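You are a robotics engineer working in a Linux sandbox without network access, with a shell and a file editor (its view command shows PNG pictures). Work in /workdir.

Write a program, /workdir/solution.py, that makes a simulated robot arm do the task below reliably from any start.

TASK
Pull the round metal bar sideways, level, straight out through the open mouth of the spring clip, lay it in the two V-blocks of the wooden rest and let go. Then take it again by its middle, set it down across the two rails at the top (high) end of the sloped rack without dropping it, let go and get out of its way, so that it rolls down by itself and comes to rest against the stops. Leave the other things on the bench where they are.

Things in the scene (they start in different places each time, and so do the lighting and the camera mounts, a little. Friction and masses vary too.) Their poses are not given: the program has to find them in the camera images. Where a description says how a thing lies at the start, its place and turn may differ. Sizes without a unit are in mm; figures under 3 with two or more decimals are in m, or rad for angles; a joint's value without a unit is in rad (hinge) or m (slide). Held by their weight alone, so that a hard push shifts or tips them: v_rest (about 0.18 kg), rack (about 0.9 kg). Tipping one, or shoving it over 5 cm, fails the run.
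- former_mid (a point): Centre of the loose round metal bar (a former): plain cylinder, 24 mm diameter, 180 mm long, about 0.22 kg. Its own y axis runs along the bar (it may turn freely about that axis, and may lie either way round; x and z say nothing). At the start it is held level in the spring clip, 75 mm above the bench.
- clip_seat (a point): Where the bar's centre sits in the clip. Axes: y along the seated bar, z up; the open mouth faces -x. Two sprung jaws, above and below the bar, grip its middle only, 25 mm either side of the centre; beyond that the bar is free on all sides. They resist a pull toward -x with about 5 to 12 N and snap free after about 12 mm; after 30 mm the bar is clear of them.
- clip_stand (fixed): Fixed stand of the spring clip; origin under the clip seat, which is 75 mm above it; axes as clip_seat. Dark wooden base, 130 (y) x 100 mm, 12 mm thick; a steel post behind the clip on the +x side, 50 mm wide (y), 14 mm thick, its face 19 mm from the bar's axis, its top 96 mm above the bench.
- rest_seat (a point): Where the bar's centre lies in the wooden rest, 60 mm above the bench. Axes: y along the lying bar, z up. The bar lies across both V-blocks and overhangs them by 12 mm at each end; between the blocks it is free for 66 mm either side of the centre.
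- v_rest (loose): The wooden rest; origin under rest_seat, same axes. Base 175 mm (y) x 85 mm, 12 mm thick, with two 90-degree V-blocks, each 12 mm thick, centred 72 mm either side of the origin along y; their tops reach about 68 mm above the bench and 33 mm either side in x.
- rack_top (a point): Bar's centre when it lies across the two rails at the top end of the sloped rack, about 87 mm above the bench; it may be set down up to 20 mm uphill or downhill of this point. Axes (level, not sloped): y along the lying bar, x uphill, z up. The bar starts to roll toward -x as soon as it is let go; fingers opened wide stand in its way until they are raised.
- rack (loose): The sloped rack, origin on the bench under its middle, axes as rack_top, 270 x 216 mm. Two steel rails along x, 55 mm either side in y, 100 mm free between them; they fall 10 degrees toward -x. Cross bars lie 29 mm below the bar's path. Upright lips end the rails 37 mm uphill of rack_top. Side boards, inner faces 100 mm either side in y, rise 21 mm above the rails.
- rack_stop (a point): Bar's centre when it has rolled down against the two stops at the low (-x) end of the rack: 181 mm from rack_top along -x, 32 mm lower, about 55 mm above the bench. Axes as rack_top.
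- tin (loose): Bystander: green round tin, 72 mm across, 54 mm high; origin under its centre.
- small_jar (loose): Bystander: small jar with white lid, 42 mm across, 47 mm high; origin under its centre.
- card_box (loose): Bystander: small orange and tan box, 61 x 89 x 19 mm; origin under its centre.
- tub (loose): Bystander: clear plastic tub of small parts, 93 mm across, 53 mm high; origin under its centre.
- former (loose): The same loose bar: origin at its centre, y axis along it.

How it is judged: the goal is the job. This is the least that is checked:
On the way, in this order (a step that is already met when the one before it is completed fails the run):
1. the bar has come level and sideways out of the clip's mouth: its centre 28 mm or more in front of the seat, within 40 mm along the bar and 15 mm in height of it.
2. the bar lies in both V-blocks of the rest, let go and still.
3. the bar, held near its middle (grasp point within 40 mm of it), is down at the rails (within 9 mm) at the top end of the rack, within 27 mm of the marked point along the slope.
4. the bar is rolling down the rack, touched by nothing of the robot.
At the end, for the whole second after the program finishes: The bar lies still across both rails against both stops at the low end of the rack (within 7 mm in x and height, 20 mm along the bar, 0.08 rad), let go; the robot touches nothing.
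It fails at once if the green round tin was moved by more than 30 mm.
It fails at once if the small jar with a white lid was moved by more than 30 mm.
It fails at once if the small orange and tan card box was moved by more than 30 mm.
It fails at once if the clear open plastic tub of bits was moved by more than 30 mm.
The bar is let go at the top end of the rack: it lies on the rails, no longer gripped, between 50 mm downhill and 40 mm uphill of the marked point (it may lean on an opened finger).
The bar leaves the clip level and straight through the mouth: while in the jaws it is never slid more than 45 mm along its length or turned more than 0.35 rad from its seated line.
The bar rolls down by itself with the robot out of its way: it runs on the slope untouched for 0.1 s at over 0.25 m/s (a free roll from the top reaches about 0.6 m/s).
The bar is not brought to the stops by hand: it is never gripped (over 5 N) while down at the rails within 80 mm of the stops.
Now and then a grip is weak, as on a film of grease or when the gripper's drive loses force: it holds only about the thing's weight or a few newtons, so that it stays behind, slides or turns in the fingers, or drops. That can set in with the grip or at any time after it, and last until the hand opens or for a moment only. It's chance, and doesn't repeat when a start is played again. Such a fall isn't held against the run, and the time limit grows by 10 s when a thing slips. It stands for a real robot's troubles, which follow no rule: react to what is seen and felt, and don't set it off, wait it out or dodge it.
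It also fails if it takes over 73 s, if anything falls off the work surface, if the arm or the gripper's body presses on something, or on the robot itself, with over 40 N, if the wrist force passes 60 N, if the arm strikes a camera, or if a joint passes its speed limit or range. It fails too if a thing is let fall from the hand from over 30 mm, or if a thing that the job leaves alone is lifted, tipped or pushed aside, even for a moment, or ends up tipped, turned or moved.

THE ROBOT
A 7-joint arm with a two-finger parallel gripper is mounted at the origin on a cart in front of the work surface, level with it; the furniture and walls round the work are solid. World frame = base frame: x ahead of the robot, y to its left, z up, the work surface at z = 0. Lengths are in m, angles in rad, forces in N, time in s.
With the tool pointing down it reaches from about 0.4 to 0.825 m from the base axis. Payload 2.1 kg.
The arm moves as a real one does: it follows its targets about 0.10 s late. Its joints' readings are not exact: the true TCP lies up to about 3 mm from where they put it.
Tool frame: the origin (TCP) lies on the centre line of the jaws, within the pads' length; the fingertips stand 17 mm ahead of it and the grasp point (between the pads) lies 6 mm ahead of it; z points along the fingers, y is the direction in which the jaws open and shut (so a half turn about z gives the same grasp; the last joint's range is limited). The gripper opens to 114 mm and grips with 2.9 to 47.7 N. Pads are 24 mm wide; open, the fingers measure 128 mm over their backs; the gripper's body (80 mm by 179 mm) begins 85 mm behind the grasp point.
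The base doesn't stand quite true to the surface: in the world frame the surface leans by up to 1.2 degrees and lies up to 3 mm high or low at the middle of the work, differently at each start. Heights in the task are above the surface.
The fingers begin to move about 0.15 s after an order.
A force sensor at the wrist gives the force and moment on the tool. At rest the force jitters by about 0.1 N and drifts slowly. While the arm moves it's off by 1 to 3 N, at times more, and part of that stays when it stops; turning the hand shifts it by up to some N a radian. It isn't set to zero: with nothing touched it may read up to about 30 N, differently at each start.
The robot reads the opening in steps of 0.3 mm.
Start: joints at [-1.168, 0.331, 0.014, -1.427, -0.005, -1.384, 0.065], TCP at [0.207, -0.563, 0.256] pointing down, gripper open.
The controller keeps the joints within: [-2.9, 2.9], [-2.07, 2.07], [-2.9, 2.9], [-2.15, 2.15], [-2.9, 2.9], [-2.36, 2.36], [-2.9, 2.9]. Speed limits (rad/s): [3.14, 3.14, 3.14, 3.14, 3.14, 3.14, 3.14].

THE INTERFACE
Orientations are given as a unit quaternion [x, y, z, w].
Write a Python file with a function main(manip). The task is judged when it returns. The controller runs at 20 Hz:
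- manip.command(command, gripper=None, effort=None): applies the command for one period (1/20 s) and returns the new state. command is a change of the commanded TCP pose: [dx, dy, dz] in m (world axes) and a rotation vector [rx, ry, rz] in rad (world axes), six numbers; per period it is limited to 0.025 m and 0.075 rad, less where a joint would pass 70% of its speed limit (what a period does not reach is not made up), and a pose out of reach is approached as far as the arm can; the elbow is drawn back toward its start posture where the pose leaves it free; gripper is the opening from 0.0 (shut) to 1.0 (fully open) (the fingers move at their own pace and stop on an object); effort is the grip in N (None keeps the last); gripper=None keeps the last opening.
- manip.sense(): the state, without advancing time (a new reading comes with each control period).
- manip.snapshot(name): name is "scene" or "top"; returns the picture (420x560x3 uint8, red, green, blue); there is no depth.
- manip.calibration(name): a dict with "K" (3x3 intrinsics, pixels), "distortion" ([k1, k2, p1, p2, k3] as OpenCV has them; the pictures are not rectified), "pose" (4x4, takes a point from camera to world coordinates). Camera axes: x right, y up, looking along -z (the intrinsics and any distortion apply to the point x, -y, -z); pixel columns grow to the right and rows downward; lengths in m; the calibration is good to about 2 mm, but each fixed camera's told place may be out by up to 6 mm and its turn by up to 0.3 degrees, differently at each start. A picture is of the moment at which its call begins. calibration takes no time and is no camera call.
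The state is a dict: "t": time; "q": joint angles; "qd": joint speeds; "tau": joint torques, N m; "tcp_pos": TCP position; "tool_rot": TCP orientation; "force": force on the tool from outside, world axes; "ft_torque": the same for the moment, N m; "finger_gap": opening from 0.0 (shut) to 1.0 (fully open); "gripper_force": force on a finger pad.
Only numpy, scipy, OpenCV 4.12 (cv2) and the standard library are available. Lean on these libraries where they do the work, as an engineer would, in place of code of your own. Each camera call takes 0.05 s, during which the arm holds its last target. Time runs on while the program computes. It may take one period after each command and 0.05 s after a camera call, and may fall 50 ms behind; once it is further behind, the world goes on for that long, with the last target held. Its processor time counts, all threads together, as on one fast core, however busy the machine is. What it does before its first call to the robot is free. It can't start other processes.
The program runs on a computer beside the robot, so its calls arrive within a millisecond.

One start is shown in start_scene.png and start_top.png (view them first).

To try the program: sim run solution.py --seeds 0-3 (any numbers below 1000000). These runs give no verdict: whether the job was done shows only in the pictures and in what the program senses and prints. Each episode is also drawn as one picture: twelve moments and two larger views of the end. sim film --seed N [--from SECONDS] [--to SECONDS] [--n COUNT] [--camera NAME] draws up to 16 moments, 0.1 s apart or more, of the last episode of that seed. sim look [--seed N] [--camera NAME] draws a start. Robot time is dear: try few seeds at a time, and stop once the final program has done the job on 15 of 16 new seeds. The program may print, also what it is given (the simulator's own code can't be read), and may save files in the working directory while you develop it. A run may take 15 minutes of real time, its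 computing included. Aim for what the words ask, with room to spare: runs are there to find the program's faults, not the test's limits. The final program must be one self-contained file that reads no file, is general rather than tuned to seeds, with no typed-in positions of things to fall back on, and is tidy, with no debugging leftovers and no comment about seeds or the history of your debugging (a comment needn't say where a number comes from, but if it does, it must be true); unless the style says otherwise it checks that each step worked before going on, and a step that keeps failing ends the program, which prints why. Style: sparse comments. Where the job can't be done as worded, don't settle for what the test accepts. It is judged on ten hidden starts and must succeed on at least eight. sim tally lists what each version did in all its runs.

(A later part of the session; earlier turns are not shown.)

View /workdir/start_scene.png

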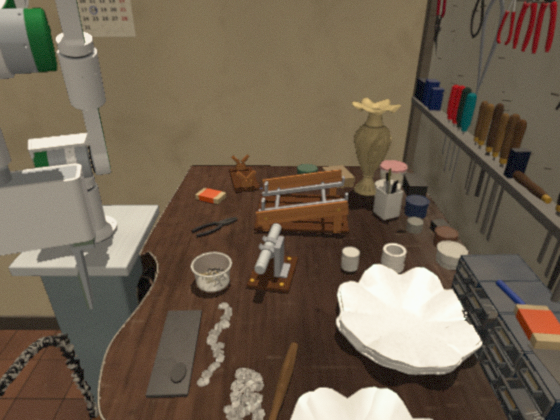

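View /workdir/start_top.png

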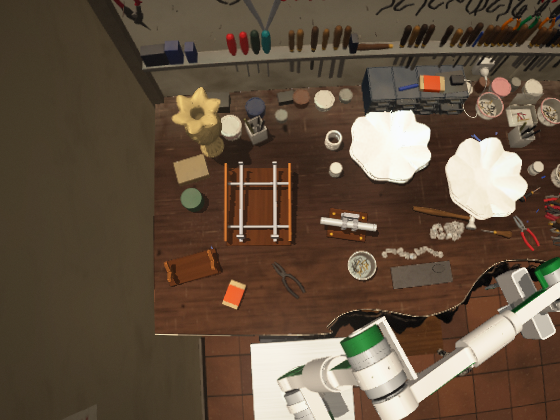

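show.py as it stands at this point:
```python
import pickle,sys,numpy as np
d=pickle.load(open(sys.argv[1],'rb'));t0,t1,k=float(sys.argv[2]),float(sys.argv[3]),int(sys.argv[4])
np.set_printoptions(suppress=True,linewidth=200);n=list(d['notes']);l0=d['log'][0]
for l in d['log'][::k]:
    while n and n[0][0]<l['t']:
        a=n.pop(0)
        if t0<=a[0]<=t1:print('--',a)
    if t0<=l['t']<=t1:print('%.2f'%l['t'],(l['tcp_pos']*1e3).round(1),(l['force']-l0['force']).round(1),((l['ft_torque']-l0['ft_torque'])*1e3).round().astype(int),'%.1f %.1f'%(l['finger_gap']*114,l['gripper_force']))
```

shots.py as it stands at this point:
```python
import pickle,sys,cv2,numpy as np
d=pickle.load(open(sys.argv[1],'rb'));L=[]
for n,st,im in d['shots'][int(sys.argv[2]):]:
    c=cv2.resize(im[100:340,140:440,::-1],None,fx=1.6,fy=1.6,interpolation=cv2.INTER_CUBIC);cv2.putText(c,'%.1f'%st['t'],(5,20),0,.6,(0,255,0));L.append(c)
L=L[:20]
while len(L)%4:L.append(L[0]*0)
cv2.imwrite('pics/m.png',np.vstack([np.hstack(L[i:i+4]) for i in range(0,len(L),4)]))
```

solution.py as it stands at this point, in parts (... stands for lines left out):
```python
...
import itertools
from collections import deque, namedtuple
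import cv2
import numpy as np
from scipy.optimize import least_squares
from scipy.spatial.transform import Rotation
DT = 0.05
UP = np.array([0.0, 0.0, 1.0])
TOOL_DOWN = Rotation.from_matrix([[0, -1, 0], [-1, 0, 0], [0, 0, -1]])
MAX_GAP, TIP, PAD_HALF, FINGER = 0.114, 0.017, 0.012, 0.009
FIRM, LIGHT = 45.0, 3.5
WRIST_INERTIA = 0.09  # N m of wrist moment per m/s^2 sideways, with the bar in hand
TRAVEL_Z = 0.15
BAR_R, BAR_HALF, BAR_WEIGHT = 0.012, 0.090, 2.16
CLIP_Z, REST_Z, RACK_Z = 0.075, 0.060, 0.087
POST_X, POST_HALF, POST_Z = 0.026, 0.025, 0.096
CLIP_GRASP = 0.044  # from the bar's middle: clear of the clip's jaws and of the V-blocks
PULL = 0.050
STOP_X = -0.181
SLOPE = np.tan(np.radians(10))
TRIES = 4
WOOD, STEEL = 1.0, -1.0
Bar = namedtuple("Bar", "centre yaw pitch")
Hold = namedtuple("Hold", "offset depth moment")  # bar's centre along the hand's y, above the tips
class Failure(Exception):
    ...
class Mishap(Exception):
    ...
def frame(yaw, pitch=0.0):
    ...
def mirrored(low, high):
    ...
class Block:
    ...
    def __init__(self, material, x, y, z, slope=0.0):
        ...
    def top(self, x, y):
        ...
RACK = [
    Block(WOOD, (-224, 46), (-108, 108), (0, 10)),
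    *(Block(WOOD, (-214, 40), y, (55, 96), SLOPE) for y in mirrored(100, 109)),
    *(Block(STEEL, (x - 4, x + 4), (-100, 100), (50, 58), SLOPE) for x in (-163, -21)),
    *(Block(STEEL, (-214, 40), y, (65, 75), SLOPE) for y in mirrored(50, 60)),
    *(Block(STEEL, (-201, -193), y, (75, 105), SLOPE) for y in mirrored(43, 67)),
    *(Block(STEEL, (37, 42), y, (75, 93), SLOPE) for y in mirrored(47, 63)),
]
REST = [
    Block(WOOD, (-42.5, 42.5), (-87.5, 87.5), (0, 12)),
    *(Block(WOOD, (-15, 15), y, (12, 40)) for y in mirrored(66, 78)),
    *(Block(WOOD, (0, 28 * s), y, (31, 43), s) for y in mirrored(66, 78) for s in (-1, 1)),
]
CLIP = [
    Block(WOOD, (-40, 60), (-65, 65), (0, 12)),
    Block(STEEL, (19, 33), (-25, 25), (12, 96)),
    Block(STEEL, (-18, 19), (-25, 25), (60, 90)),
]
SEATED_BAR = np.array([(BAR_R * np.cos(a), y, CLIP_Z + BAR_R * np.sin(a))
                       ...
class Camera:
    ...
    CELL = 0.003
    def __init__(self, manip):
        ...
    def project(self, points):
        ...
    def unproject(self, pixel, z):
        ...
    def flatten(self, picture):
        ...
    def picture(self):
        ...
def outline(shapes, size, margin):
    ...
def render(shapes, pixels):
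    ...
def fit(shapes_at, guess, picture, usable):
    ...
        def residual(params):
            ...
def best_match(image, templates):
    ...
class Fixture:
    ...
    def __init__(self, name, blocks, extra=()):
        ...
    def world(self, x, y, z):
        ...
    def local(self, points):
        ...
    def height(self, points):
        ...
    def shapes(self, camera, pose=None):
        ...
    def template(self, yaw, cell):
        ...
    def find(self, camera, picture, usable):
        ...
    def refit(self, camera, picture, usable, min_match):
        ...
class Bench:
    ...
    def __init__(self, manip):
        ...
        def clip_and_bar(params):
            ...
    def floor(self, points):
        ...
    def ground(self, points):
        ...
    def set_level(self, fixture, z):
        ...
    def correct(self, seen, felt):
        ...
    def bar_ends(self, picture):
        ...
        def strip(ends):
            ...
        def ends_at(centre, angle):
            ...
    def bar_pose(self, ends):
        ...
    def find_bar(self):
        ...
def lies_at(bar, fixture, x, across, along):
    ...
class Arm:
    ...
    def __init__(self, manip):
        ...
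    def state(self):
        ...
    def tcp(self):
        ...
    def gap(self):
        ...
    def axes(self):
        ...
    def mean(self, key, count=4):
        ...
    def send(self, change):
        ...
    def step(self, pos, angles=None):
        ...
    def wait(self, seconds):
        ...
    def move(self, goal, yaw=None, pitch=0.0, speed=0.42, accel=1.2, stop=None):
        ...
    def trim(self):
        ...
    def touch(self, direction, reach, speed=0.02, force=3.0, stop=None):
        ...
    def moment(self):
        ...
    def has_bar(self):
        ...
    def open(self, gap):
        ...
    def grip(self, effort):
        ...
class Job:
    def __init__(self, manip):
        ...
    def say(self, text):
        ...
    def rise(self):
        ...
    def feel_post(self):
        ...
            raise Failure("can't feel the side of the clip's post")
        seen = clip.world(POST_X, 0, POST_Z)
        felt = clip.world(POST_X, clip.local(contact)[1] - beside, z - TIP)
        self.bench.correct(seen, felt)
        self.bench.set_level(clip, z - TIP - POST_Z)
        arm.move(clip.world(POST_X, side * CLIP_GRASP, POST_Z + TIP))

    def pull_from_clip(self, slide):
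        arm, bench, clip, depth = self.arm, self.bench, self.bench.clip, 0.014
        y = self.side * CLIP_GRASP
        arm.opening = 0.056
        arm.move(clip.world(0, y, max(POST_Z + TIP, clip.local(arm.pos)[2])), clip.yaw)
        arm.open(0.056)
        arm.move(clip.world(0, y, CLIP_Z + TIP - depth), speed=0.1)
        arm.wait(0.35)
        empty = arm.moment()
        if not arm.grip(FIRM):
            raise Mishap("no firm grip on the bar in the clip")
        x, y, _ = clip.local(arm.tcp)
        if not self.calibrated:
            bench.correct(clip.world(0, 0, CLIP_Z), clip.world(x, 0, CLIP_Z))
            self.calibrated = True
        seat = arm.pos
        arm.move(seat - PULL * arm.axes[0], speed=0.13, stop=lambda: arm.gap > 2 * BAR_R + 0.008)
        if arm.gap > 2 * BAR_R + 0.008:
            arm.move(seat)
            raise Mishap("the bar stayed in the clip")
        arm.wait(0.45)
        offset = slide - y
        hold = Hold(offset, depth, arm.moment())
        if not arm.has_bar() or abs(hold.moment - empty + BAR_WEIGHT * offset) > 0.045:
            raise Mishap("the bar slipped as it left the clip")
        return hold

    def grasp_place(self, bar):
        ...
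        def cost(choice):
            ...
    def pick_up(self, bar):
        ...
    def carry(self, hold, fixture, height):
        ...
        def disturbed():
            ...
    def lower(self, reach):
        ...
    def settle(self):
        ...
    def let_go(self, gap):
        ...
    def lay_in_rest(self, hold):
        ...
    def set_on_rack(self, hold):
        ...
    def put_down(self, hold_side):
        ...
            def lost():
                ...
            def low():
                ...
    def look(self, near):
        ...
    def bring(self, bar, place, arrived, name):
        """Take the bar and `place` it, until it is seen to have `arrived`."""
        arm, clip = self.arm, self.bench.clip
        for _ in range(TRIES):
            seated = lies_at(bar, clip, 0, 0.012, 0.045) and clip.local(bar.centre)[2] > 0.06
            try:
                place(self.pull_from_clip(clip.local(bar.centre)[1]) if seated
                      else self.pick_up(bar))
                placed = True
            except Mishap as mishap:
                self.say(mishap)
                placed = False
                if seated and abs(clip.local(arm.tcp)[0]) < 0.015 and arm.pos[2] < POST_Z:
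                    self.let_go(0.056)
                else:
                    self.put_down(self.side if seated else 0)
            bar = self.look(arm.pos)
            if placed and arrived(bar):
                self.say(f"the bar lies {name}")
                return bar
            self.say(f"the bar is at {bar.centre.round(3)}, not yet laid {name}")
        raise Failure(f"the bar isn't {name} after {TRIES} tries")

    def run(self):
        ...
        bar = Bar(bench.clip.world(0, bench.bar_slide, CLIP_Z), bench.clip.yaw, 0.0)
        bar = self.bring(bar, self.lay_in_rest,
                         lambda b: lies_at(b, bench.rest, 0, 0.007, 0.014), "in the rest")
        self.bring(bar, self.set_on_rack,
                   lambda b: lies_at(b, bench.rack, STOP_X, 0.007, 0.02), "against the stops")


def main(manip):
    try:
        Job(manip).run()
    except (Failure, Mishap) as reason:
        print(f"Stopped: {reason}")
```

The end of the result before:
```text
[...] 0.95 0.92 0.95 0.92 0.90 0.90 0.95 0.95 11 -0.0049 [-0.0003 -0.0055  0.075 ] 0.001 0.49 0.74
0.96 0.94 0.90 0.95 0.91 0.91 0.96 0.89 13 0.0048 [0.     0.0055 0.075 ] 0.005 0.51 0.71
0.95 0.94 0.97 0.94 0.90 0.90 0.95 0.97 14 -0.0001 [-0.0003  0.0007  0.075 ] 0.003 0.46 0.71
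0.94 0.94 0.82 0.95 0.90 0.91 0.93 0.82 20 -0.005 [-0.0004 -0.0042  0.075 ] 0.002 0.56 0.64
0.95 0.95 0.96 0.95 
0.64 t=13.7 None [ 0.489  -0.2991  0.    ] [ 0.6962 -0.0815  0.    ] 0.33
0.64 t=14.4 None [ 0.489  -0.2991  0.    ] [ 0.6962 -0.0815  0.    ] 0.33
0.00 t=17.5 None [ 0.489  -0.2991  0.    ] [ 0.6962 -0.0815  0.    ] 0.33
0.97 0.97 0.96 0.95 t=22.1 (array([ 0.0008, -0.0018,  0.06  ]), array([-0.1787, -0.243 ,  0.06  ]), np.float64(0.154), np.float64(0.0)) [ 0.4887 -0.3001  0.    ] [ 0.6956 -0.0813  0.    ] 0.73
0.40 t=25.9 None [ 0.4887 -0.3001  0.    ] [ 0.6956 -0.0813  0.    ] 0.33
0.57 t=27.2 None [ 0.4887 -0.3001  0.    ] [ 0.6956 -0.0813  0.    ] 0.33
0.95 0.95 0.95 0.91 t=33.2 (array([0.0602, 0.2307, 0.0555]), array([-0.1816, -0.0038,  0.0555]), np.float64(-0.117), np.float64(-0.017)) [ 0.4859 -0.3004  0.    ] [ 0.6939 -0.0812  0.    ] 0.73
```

```bash
cd /workdir; cat > mk.sh <<'E'
( sed 's/^def main(manip)/def run(manip)/' solution.py; cat wrap.py; [ -n "$1" ] && cat $1; cat harness.py ) > try.py
E
cat > wrap.py <<'E'

np.set_printoptions(suppress=True,precision=4)
def _w(cls,name,show=False):
    f=getattr(cls,name)
    def g(s,*a,**k):
        m=s.arm.manip if hasattr(s,'arm') else s.camera.manip
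        m.note(name);r=f(s,*a,**k)
        if show:print('   [%.1f]'%m.sense()['t'],name,show(s,a,r))
        return r
    setattr(cls,name,g)
for n in('feel_post','carry','let_go','put_down'):_w(Job,n)
for n in('pull_from_clip','pick_up','lower','settle'):_w(Job,n,lambda s,a,r:np.array(r))
_w(Job,'look',lambda s,a,r:('rest',s.bench.rest.local(r.centre),'rack',s.bench.rack.local(r.centre),np.array(r[1:]),np.array([s.bench.rest.yaw,s.bench.rack.yaw])))
_w(Bench,'correct',lambda s,a,r:(a[1]-a[0],a[0]))
_w(Bench,'set_level',lambda s,a,r:(a[0].name,round(float(a[1]),4)))
E
sh mk.sh; sim run try.py --seeds 2-5
```

```text
seed 2: ran (62.71 s, 2.66 s of it while the program computed)
  peaks (forces smoothed over 0.04 s; joint_speed as a share of its limit): {'wrist_N': 16.12, 'joint_speed': 0.41}
  printed:
       [7.0] correct (array([-0.0007, -0.0028, -0.0032]), array([ 0.5944, -0.2377,  0.096 ]))
       [7.0] set_level ('clip with the bar', -0.0032)
       [10.6] correct (array([-0.002 ,  0.0005,  0.    ]), array([ 0.5685, -0.234 ,  0.0718]))
       [11.7] pull_from_clip [-0.0469  0.014   0.1429]
       [17.2] lower 0.0668824408188532
       [17.7] settle 0.06662096650802396
       [18.6] set_level ('rest', 0.0036)
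       [20.9] look ('rest', array([0.0003, 0.0044, 0.0594]), 'rack', array([-0.1991,  0.3255,  0.0633]), array([-0.2905, -0.    ]), array([-0.2896, -0.0221]))
     20.2 s: the bar lies in the rest
       [26.2] pick_up [-0.      0.0162  0.0279]
       [31.2] lower 0.0871663987326889
       [31.6] settle 0.08687855401829166
       [34.9] look ('rest', array([ 0.0963, -0.3053,  0.0639]), 'rack', array([-0.1855,  0.0003,  0.0678]), array([-0.0652, -0.2118]), array([-0.2932, -0.0237]))
     34.1 s: the bar is at [0.51  0.015 0.068], not yet laid against the stops
       [41.6] pick_up [-0.      0.0162  0.0256]
     44.0 s: the bar slipped on the way
       [47.8] look ('rest', array([ 0.0968, -0.3025,  0.0504]), 'rack', array([-0.1818,  0.0029,  0.0543]), array([-0.02, -0.  ]), array([-0.2934, -0.0236]))
     47.3 s: the bar is at [0.511 0.017 0.054], not yet laid against the stops
       [53.6] pick_up [-0.      0.0166  0.0204]
       [57.5] lower 0.08708268621361095
       [58.1] settle 0.08690253932738025
       [61.4] look ('rest', array([ 0.0963, -0.3055,  0.0519]), 'rack', array([-0.1798,  0.0004,  0.0558]), array([-0.0247,  0.0165]), array([-0.2932, -0.0216]))
     60.6 s: the bar lies against the stops
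    data/r_18641547.pkl
seed 3: ran (36.1 s, 1.75 s of it while the program computed)
  peaks (forces smoothed over 0.04 s; joint_speed as a share of its limit): {'wrist_N': 9.62, 'joint_speed': 0.38}
  printed:
       [6.6] correct (array([ 0.0002,  0.0042, -0.0042]), array([ 0.5231, -0.278 ,  0.096 ]))
       [6.6] set_level ('clip with the bar', -0.0042)
       [9.9] correct (array([ 0.0011, -0.    ,  0.    ]), array([ 0.4972, -0.2729,  0.0708]))
       [11.0] pull_from_clip [-0.0398  0.014   0.076 ]
       [17.1] lower 0.06320692453241185
       [17.5] settle 0.06274711652633375
       [18.4] set_level ('rest', -0.0003)
       [20.7] look ('rest', array([-0.0011, -0.0003,  0.0603]), 'rack', array([-0.1884,  0.3646,  0.0625]), array([-0.0725, -0.    ]), array([-0.0677,  0.0287]))
     20.0 s: the bar lies in the rest
       [26.2] pick_up [-0.      0.0166  0.015 ]
       [31.1] lower 0.089875286252584
       [31.6] settle 0.08953710581251015
       [34.8] look ('rest', array([ 0.0417, -0.3605,  0.0528]), 'rack', array([-0.1831,  0.0017,  0.055 ]), array([0.0223, 0.0167]), array([-0.0777,  0.0297]))
     34.1 s: the bar lies against the stops
    data/r_18621288.pkl
seed 4: ran (42.03 s, 3.02 s of it while the program computed)
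  peaks (forces smoothed over 0.04 s; joint_speed as a share of its limit): {'wrist_N': 14.95, 'joint_speed': 0.47}
  printed:
       [6.6] correct (array([0.0006, 0.0022, 0.0043]), array([ 0.5921, -0.1976,  0.096 ]))
       [6.6] set_level ('clip with the bar', 0.0043)
       [10.2] correct (array([ 0.007 , -0.0018,  0.    ]), array([ 0.5675, -0.189 ,  0.0793]))
       [11.3] pull_from_clip [-0.0379  0.014   0.0598]
       [16.5] lower 0.06863135472955154
       [17.0] settle 0.06755182996588721
       [17.9] set_level ('rest', 0.0046)
       [20.1] look ('rest', array([ 0.001 , -0.0012,  0.0599]), 'rack', array([-0.2257,  0.267 ,  0.0601]), array([-0.1943,  0.0165]), array([-0.1946, -0.025 ]))
     19.4 s: the bar lies in the rest
       [25.5] pick_up [-0.      0.0165 -0.0682]
     30.2 s: the bar slipped on the way
    Stopped: can't see the bar
    data/r_18629530.pkl
seed 5: stopped at 73.00 s: out of time (73.0 s, 3.18 s of it while the program computed)
  peaks (forces smoothed over 0.04 s; joint_speed as a share of its limit): {'wrist_N': 6.0, 'joint_speed': 0.39}
  printed:
       [7.5] correct (array([-0.0015, -0.0113,  0.0032]), array([0.5653, 0.2161, 0.096 ]))
       [7.5] set_level ('clip with the bar', 0.0032)
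     10.5 s: no firm grip on the bar in the clip
       [13.5] look ('rest', array([-0.1768,  0.4624,  0.0782]), 'rack', array([-0.1861,  0.2275,  0.0782]), array([-0.131, -0.   ]), array([-0.2595, -0.0253]))
     12.8 s: the bar is at [0.539 0.213 0.078], not yet laid in the rest
     18.3 s: no firm grip on the bar in the clip
       [21.2] look ('rest', array([-0.1772,  0.4623,  0.0782]), 'rack', array([-0.1862,  0.2274,  0.0782]), array([-0.1319, -0.    ]), array([-0.2605, -0.0258]))
     20.6 s: the bar is at [0.539 0.213 0.078], not yet laid in the rest
     25.9 s: no firm grip on the bar in the clip
       [28.9] look ('rest', array([-0.1779,  0.4619,  0.0782]), 'rack', array([-0.1862,  0.2274,  0.0782]), array([-0.1284, -0.    ]), array([-0.2619, -0.0257]))
     28.3 s: the bar is at [0.539 0.213 0.078], not yet laid in the rest
       [33.6] correct (array([ 0.0007, -0.0001,  0.    ]), array([0.5381, 0.2082, 0.0782]))
       [34.7] pull_from_clip [ 0.0486  0.014  -0.7071]
       [41.2] lower 0.07506530250158247
       [41.7] settle 0.07342920531595468
       [42.6] set_level ('rest', 0.0104)
       [44.8] look ('rest', array([-0.0002,  0.0019,  0.0586]), 'rack', array([-0.1259, -0.2594,  0.0624]), array([-0.308, -0.   ]), array([-0.3092, -0.0253]))
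     44.3 s: the bar lies in the rest
       [50.6] pick_up [-0.      0.0158 -0.5256]
     55.4 s: the bar slipped on the way
       [60.4] look ('rest', array([-0.0026,  0.022 ,  0.0451]), 'rack', array([-0.1251, -0.2368,  0.0489]), array([-0.4247,  0.2526]), array([-0.3484, -0.0262]))
     59.6 s: the bar is at [ 0.587 -0.252  0.055], not yet laid against the stops
       [67.1] pick_up [-0.      0.0153 -0.5174]
     70.0 s: the bar slipped on the way
    data/r_18666978.pkl
seed 2 drawn, picture: /workdir/pics/film_16_2.png
seed 3 drawn, picture: /workdir/pics/film_16_3.png
seed 4 drawn, picture: /workdir/pics/film_16_4.png
seed 5 drawn, picture: /workdir/pics/film_16_5.png
4 run
```

```bash
cd /workdir; echo seed5; python3 show.py data/r_18666978.pkl 8.6 11 2;python3 show.py data/r_18666978.pkl 32.4 35 2; python3 show.py data/r_18666978.pkl 49 58 3; echo seed4;  python3 show.py data/r_18629530.pkl 24 33 3; echo seed2;  python3 show.py data/r_18641547.pkl 40 45.5 2
```

```bash
cd /workdir; python3 - <<'E'
import pickle,cv2,numpy as np
L=[]
for f,ts in(('18641547',(34,47)),('18629530',(35,38,41)),('18666978',(58,59.5))):
    d=pickle.load(open(f'data/r_{f}.pkl','rb'));print([round(s[1]['t'],1) for s in d['shots']])
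    for t in ts:
        n,st,im=min(d['shots'],key=lambda s:abs(s[1]['t']-t))
        c=cv2.resize(im[110:310,150:420,::-1],None,fx=2.4,fy=2.4,interpolation=cv2.INTER_CUBIC);cv2.putText(c,'%.1f'%st['t'],(5,20),0,.6,(0,255,0));L.append(c)
L+=[L[0]*0]*2
cv2.imwrite('pics/m.png',np.vstack([np.hstack(L[i:i+3]) for i in range(0,9,3)]))
E
```

View /workdir/pics/m.png

```text
seed5
seed4
24.02 [448.8 310.8  64.8] [-0.5  2.2  0.1] [42 34 40] 30.7 0.0
24.18 [448.4 311.4  64.8] [-0.9  2.4  0.1] [149 110  65] 23.8 3.5
24.32 [448.4 311.4  64.8] [-0.6  2.1 -1.1] [99 43 83] 23.8 3.5
24.48 [448.3 311.3  64.8] [-0.5  2.1 -1.8] [86 17 75] 23.3 45.0
24.62 [448.3 311.3  64.8] [-0.5  2.3 -2.1] [67  9 69] 23.3 45.0
24.77 [448.3 311.1  64.8] [-0.3  2.1 -2.3] [47  2 66] 23.3 45.0
24.93 [446.4 309.9  68.3] [-0.7  0.8 -4.2] [48  9 43] 23.3 45.0
25.07 [446.9 310.3  88.2] [ 0.4  0.9 -2.8] [44  3 37] 23.3 45.0
25.23 [447.9 311.3  99.5] [-0.3  2.1 -2.4] [31 34 44] 23.3 45.0
25.38 [447.6 311.1  99.8] [-0.8  1.7 -2.7] [38 23 44] 23.3 45.0
-- (25.475, 'carry')
25.52 [447.8 311.1  99.9] [-0.9  1.4 -2.9] [14 42 41] 23.3 45.0
25.68 [447.5 310.9 104.5] [-0.2  1.5 -4.4] [25 30 39] 23.3 45.0
25.82 [448.1 311.3 121.5] [ 0.1  0.6 -4. ] [25 30 39] 23.3 45.0
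25.98 [448.5 311.6 141.7] [-1.3  1.1 -2.2] [31 30 42] 23.3 45.0
26.12 [448.6 311.6 152.9] [-0.7  2.  -1.6] [36 25 43] 23.3 45.0
26.27 [449.4 309.8 153.8] [-1.1  2.7 -3.8] [84 89 45] 23.3 45.0
26.43 [458.6 299.1 155.2] [-1.4  2.6 -2.6] [71 55 43] 23.3 45.0
26.57 [473.9 279.9 155.1] [ 0.2  1.5 -2.9] [65 56 40] 23.3 45.0
26.73 [494.5 254.4 155.1] [-0.3  1.6 -2.2] [56 55 42] 23.3 45.0
26.88 [519.2 223.8 155.1] [-1.6  4.1 -1.6] [61 55 37] 23.3 45.0
27.02 [546.4 190.1 155.1] [-0.8  1.8 -2.3] [41 45 40] 23.3 45.0
27.18 [574.3 155.3 155.1] [-2.   4.2 -4.1] [32 30 37] 23.3 45.0
27.32 [601.3 120.9 155.1] [ 1.4  3.4 -2.9] [20 23 39] 23.3 45.0
27.48 [607.5 103.5 155.3] [-1.6 -1.  -3.2] [-244  217   28] 23.3 45.0
27.62 [608.5 119.3 153.9] [-0.2  1.2 -3. ] [115 -61  37] 23.3 45.0
27.77 [606.7 114.4 153.9] [-1.7  0.9 -3.1] [  5 143  41] 23.3 45.0
27.93 [608.6 114.2 153.9] [-0.5  1.8 -2.3] [42 26 32] 23.3 45.0
28.07 [608.9 112.9 152.8] [-1.8  3.4 -3.7] [112 100  28] 23.3 45.0
28.23 [621.4  97.3 152.9] [-1.9  1.9 -2.9] [68 14 35] 23.3 45.0
28.38 [619.9  92.1 153.2] [-1.4 -1.3 -2.9] [-232  179   28] 23.3 45.0
28.52 [621.9 100.3 152.7] [-0.8  1.  -3.5] [-20   5  41] 23.3 45.0
28.68 [620.9  97.6 152.9] [-0.5  0.8 -2.2] [11  0 27] 23.3 45.0
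28.82 [621.9  96.4 152.8] [-0.5  1.7 -3.2] [33 22 35] 23.3 45.0
28.98 [625.9  92.2 153.7] [-1.1  1.7 -3.4] [-19   4  54] 23.3 45.0
29.12 [625.3  88.2 154.1] [-0.4  1.8 -3.4] [ 8 10 22] 23.3 45.0
29.27 [626.7  90.7 153.8] [-0.8  0.7 -3.1] [24  0 27] 23.3 45.0
29.43 [626.   91.7 153.7] [-0.2  1.6 -2.8] [24 23 29] 23.3 45.0
29.57 [625.9  91.4 153.5] [-0.8  0.9 -2.8] [54 18 33] 23.3 45.0
29.73 [631.7  84.8 153. ] [ 0.   1.  -2.8] [ 7  5 39] 23.3 45.0
29.88 [631.   81.5 153.2] [ 0.3  0.6 -2. ] [13  9 30] 23.3 45.0
30.02 [632.2  84.6 153.1] [-0.4  0.5 -2.4] [61 17 31] 23.3 45.0
30.18 [631.7  85.7 153. ] [-0.4  1.4 -2.7] [36 19 31] 23.3 45.0
-- (30.225, 'put_down')
30.32 [631.   84.4 153. ] [-0.4  2.  -3.4] [32  3 26] 23.3 45.0
30.48 [631.3  84.1 152.9] [-0.7  1.7 -3.4] [20 72 30] 23.3 45.0
30.62 [634.5  84.4 149.4] [-0.2  1.4 -2.3] [38 17 26] 23.3 45.0
30.77 [632.2  84.1 139.2] [-1.   1.  -1.6] [34 18 36] 23.3 45.0
30.93 [631.5  83.9 129.3] [-0.4  1.4 -2.2] [31  5 32] 23.3 45.0
31.07 [631.2  83.9 119.8] [ 0.   1.9 -3.4] [33 25 30] 23.3 45.0
31.23 [631.4  83.9 110.7] [-0.4  1.  -2.6] [25 17 24] 23.3 45.0
31.38 [631.9  83.5 104.1] [-3.5  1.2  5.7] [541 460 134] 23.3 45.0
31.52 [632.   82.6 103.1] [-0.5  1.5 -3.4] [112  34  32] 23.8 3.5
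31.68 [630.6  82.8 103.3] [-1.3  1.9 -1.1] [ 6 12 39] 23.8 3.5
31.82 [631.8  83.3 100.1] [-0.9  1.2 -1.3] [22 61 29] 23.8 3.5
31.98 [631.6  83.5  93.6] [-0.7  0.6 -2.2] [14 46 34] 23.8 3.5
32.12 [631.8  83.6  90.7] [-5.5  0.3 11.3] [ 78 776  92] 23.8 12.4
-- (32.125, 'let_go')
32.27 [631.8  83.6  90.7] [-4.3  0.4 10.5] [ 68 566  75] 23.8 11.4
32.42 [630.8  84.2  90.9] [-4.3  0.8 10.7] [-85 598  36] 37.0 5.7
32.58 [630.5  84.5  91. ] [-4.2  0.6  8.3] [-45 571  48] 39.9 4.7
32.73 [628.2  83.7 102.2] [-0.2  1.2 -0.5] [-4 60 27] 39.9 0.0
32.88 [630.1  84.2 132. ] [-1.   0.9  0.1] [35 10 29] 39.9 0.0
-- (32.925, 'look')
seed2
40.02 [510.7  15.3  70.8] [-0.4 -0.5 -2.3] [ 162 -230  120] 24.4 3.4
40.12 [510.9  15.1  77.3] [-0.3 -0.3 -2.4] [ 162 -218  110] 24.4 3.4
40.22 [510.9  15.   85.6] [ 0.4 -0.7 -2.4] [ 158 -164   95] 24.4 3.4
40.32 [510.7  14.9  93.6] [-0.8  0.2 -3.1] [147 -21  17] 24.4 3.3
40.42 [510.7  14.7  99.6] [-0.5 -0.4 -1.8] [119 -22  12] 24.1 3.5
40.52 [511.   14.8 102.8] [-0.9 -0.4 -2.2] [139 -30  11] 24.1 3.4
40.62 [510.9  14.8 103.3] [-0.6 -0.3 -2.5] [147 -38  15] 23.3 44.9
40.72 [510.1  14.8 106.6] [-0.5 -0.3 -3.2] [166 -14  16] 23.3 44.9
40.82 [510.4  14.7 119.8] [-0.7 -0.  -2.1] [144 -17  13] 23.3 44.9
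40.92 [511.4  14.8 137.1] [ 1.3  0.9 -2.8] [129 -19  10] 23.3 44.9
41.02 [512.   14.9 148.4] [-0.3 -0.5 -0.5] [ 48 -32  16] 23.3 44.9
41.12 [510.6  17.7 149.6] [-1.1  0.4 -3.1] [175  57   3] 23.3 44.9
41.22 [510.4  16.3 150. ] [-1.6 -1.2 -0.8] [77 -1 11] 23.3 44.9
41.32 [510.4  10.1 150.5] [-0.4 -1.4 -2.4] [-121  -68   20] 23.3 44.9
41.42 [508.6   7.1 150.9] [-2.3 -2.8 -2.8] [-280   31   19] 23.3 44.9
41.52 [511.1  16.2 150.2] [-0.5 -0.8 -3.4] [114   2  18] 23.3 44.9
41.62 [511.5  17.6 150.2] [ 0.  -1.1 -3.1] [-89   4  16] 23.3 44.9
-- (41.6167, 'carry')
41.72 [510.7  16.3 150.2] [-1.  -0.4 -2.1] [-78   5  18] 23.3 44.9
41.82 [513.3  16.9 149.8] [-1.  -0.9 -3.3] [-101   -8   25] 23.3 44.9
41.92 [513.8  16.9 148. ] [-0.5 -0.  -1.9] [-59   0  15] 23.3 44.9
42.02 [513.   14.9 145.1] [-3.9 -0.7 -2.3] [-107  329   18] 23.3 44.9
42.12 [526.   14.  144.8] [-1.5 -0.4 -2.5] [-76  29  19] 23.3 44.9
42.22 [543.8  13.6 144.8] [-0.1 -0.2 -2.3] [-56  40  21] 23.3 44.9
42.32 [566.1  13.  144.8] [-0.3 -1.9 -1.9] [-65  22  18] 23.3 44.9
42.42 [591.3  12.3 144.7] [-0.6 -1.4 -3.7] [-54   1  16] 23.3 44.9
42.52 [617.7  11.6 144.6] [ 0.1 -1.2 -2. ] [-61  -2  17] 23.3 44.9
42.62 [644.6  11.1 144.4] [ 0.6 -2.5 -4.6] [ -57 -174   22] 23.3 44.9
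42.72 [665.6  10.5 144.2] [-1.6 -0.6 -3.3] [-62 -68  12] 23.3 44.9
42.82 [682.  10. 144.] [ 0.5 -1.4 -2.8] [-60 -77  12] 23.3 44.9
42.92 [691.9   9.6 143.8] [ 0.8 -0.8 -2.5] [-66 -96  12] 23.3 44.9
43.02 [694.9   9.6 143.8] [-0.2 -1.2 -2.4] [-63 -37  18] 23.3 44.9
43.12 [695.    9.7 141.2] [-1.  -0.7 -0.9] [-52   5   8] 23.3 44.9
43.22 [696.7  10.  132. ] [-0.3 -0.1 -1.9] [-62 -13  19] 23.3 44.9
43.32 [697.   10.3 119.1] [-1.  -0.3 -2.5] [-51  -2  13] 23.3 44.9
43.42 [694.2   7.5 111.5] [-1.9  1.3  5.2] [-473  523  -95] 23.3 44.9
43.52 [695.4   5.4 110.3] [-3.  -0.3  7.6] [-534  485  -84] 23.3 45.0
43.62 [695.5   5.2 110.1] [-2.7 -0.8  7.3] [-630  507 -100] 23.3 45.0
43.72 [695.5   5.2 110.1] [-2.8 -0.8  7.5] [-658  521 -103] 23.3 45.0
43.82 [695.5   5.2 110. ] [-2.9 -0.5  7.9] [-654  540 -107] 23.3 45.0
43.92 [695.5   5.2 110. ] [-2.8 -0.7  7.6] [-670  551 -115] 23.3 45.0
-- (43.9667, 'put_down')
44.02 [695.5   5.3 109.9] [-2.8 -1.   8. ] [-675  552 -117] 23.3 45.0
44.12 [695.5   5.3 109.8] [-2.9 -1.1  8.1] [-693  569 -115] 23.3 45.0
44.22 [695.5   5.3 109.8] [-3.4 -0.9  8.5] [-686  600 -124] 23.3 45.0
44.32 [695.8   6.5 107.1] [-3.6  0.2  8.2] [-458  585 -122] 23.3 45.0
44.42 [695.8   8.6 101.3] [-3.9  2.  19.5] [-282  435 -105] 23.3 45.0
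44.52 [695.7   9.   99. ] [-3.4 -1.4  4. ] [-210  319   26] 23.8 3.5
44.62 [695.8   8.9  99. ] [-1.2 -0.9  2.2] [-196  107    8] 23.8 3.5
44.72 [695.8   8.9  98.9] [-0.8 -0.9  3.9] [-177   85   12] 23.8 3.5
44.82 [694.4   9.   97.1] [-3.5 -1.2  5.7] [-213  606   13] 23.8 3.5
-- (44.8167, 'let_go')
44.92 [694.4   9.2  96.5] [-1.9 -1.3  3.1] [-164  221   19] 23.8 3.5
45.02 [694.9   9.8  96.1] [-1.3 -0.8 -1. ] [-55  13  13] 27.0 0.1
45.12 [694.6  11.3  96. ] [-0.8 -0.  -0.4] [-86  16  13] 37.3 0.2
45.22 [694.4  11.5  96.1] [-1.6 -0.9 -0. ] [-48  51  19] 39.6 0.1
45.32 [692.9  11.   96.6] [-1.2 -0.  -1.7] [-62   7   8] 39.9 0.1
45.42 [692.1  10.5 107.5] [-2.1 -0.3 -0.6] [-67  -4  11] 39.9 0.0
Traceback (most recent call last):
  File "/workdir/show.py", line 2, in <module>
    d=pickle.load(open(sys.argv[1],'rb'));t0,t1,k=float(sys.argv[2]),float(sys.argv[3]),int(sys.argv[4])
                  ~~~~^^^^^^^^^^^^^^^^^^
FileNotFoundError: [Errno 2] No such file or directory: 'data/r_18666978.pkl'
Traceback (most recent call last):
  File "/workdir/show.py", line 2, in <module>
    d=pickle.load(open(sys.argv[1],'rb'));t0,t1,k=float(sys.argv[2]),float(sys.argv[3]),int(sys.argv[4])
                  ~~~~^^^^^^^^^^^^^^^^^^
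FileNotFoundError: [Errno 2] No such file or directory: 'data/r_18666978.pkl'
Traceback (most recent call last):
  File "/workdir/show.py", line 2, in <module>
    d=pickle.load(open(sys.argv[1],'rb'));t0,t1,k=float(sys.argv[2]),float(sys.argv[3]),int(sys.argv[4])
                  ~~~~^^^^^^^^^^^^^^^^^^
FileNotFoundError: [Errno 2] No such file or directory: 'data/r_18666978.pkl'
```

```text
[0.0, 0.1, 20.2, 20.5, 34.1, 34.4, 47.3, 47.6, 60.6, 61.0]
[0.0, 0.1, 19.4, 19.7, 34.5, 34.8, 36.3, 36.6, 39.9, 40.2]
Traceback (most recent call last):
  File "<stdin>", line 4, in <module>
FileNotFoundError: [Errno 2] No such file or directory: 'data/r_18666978.pkl'
```

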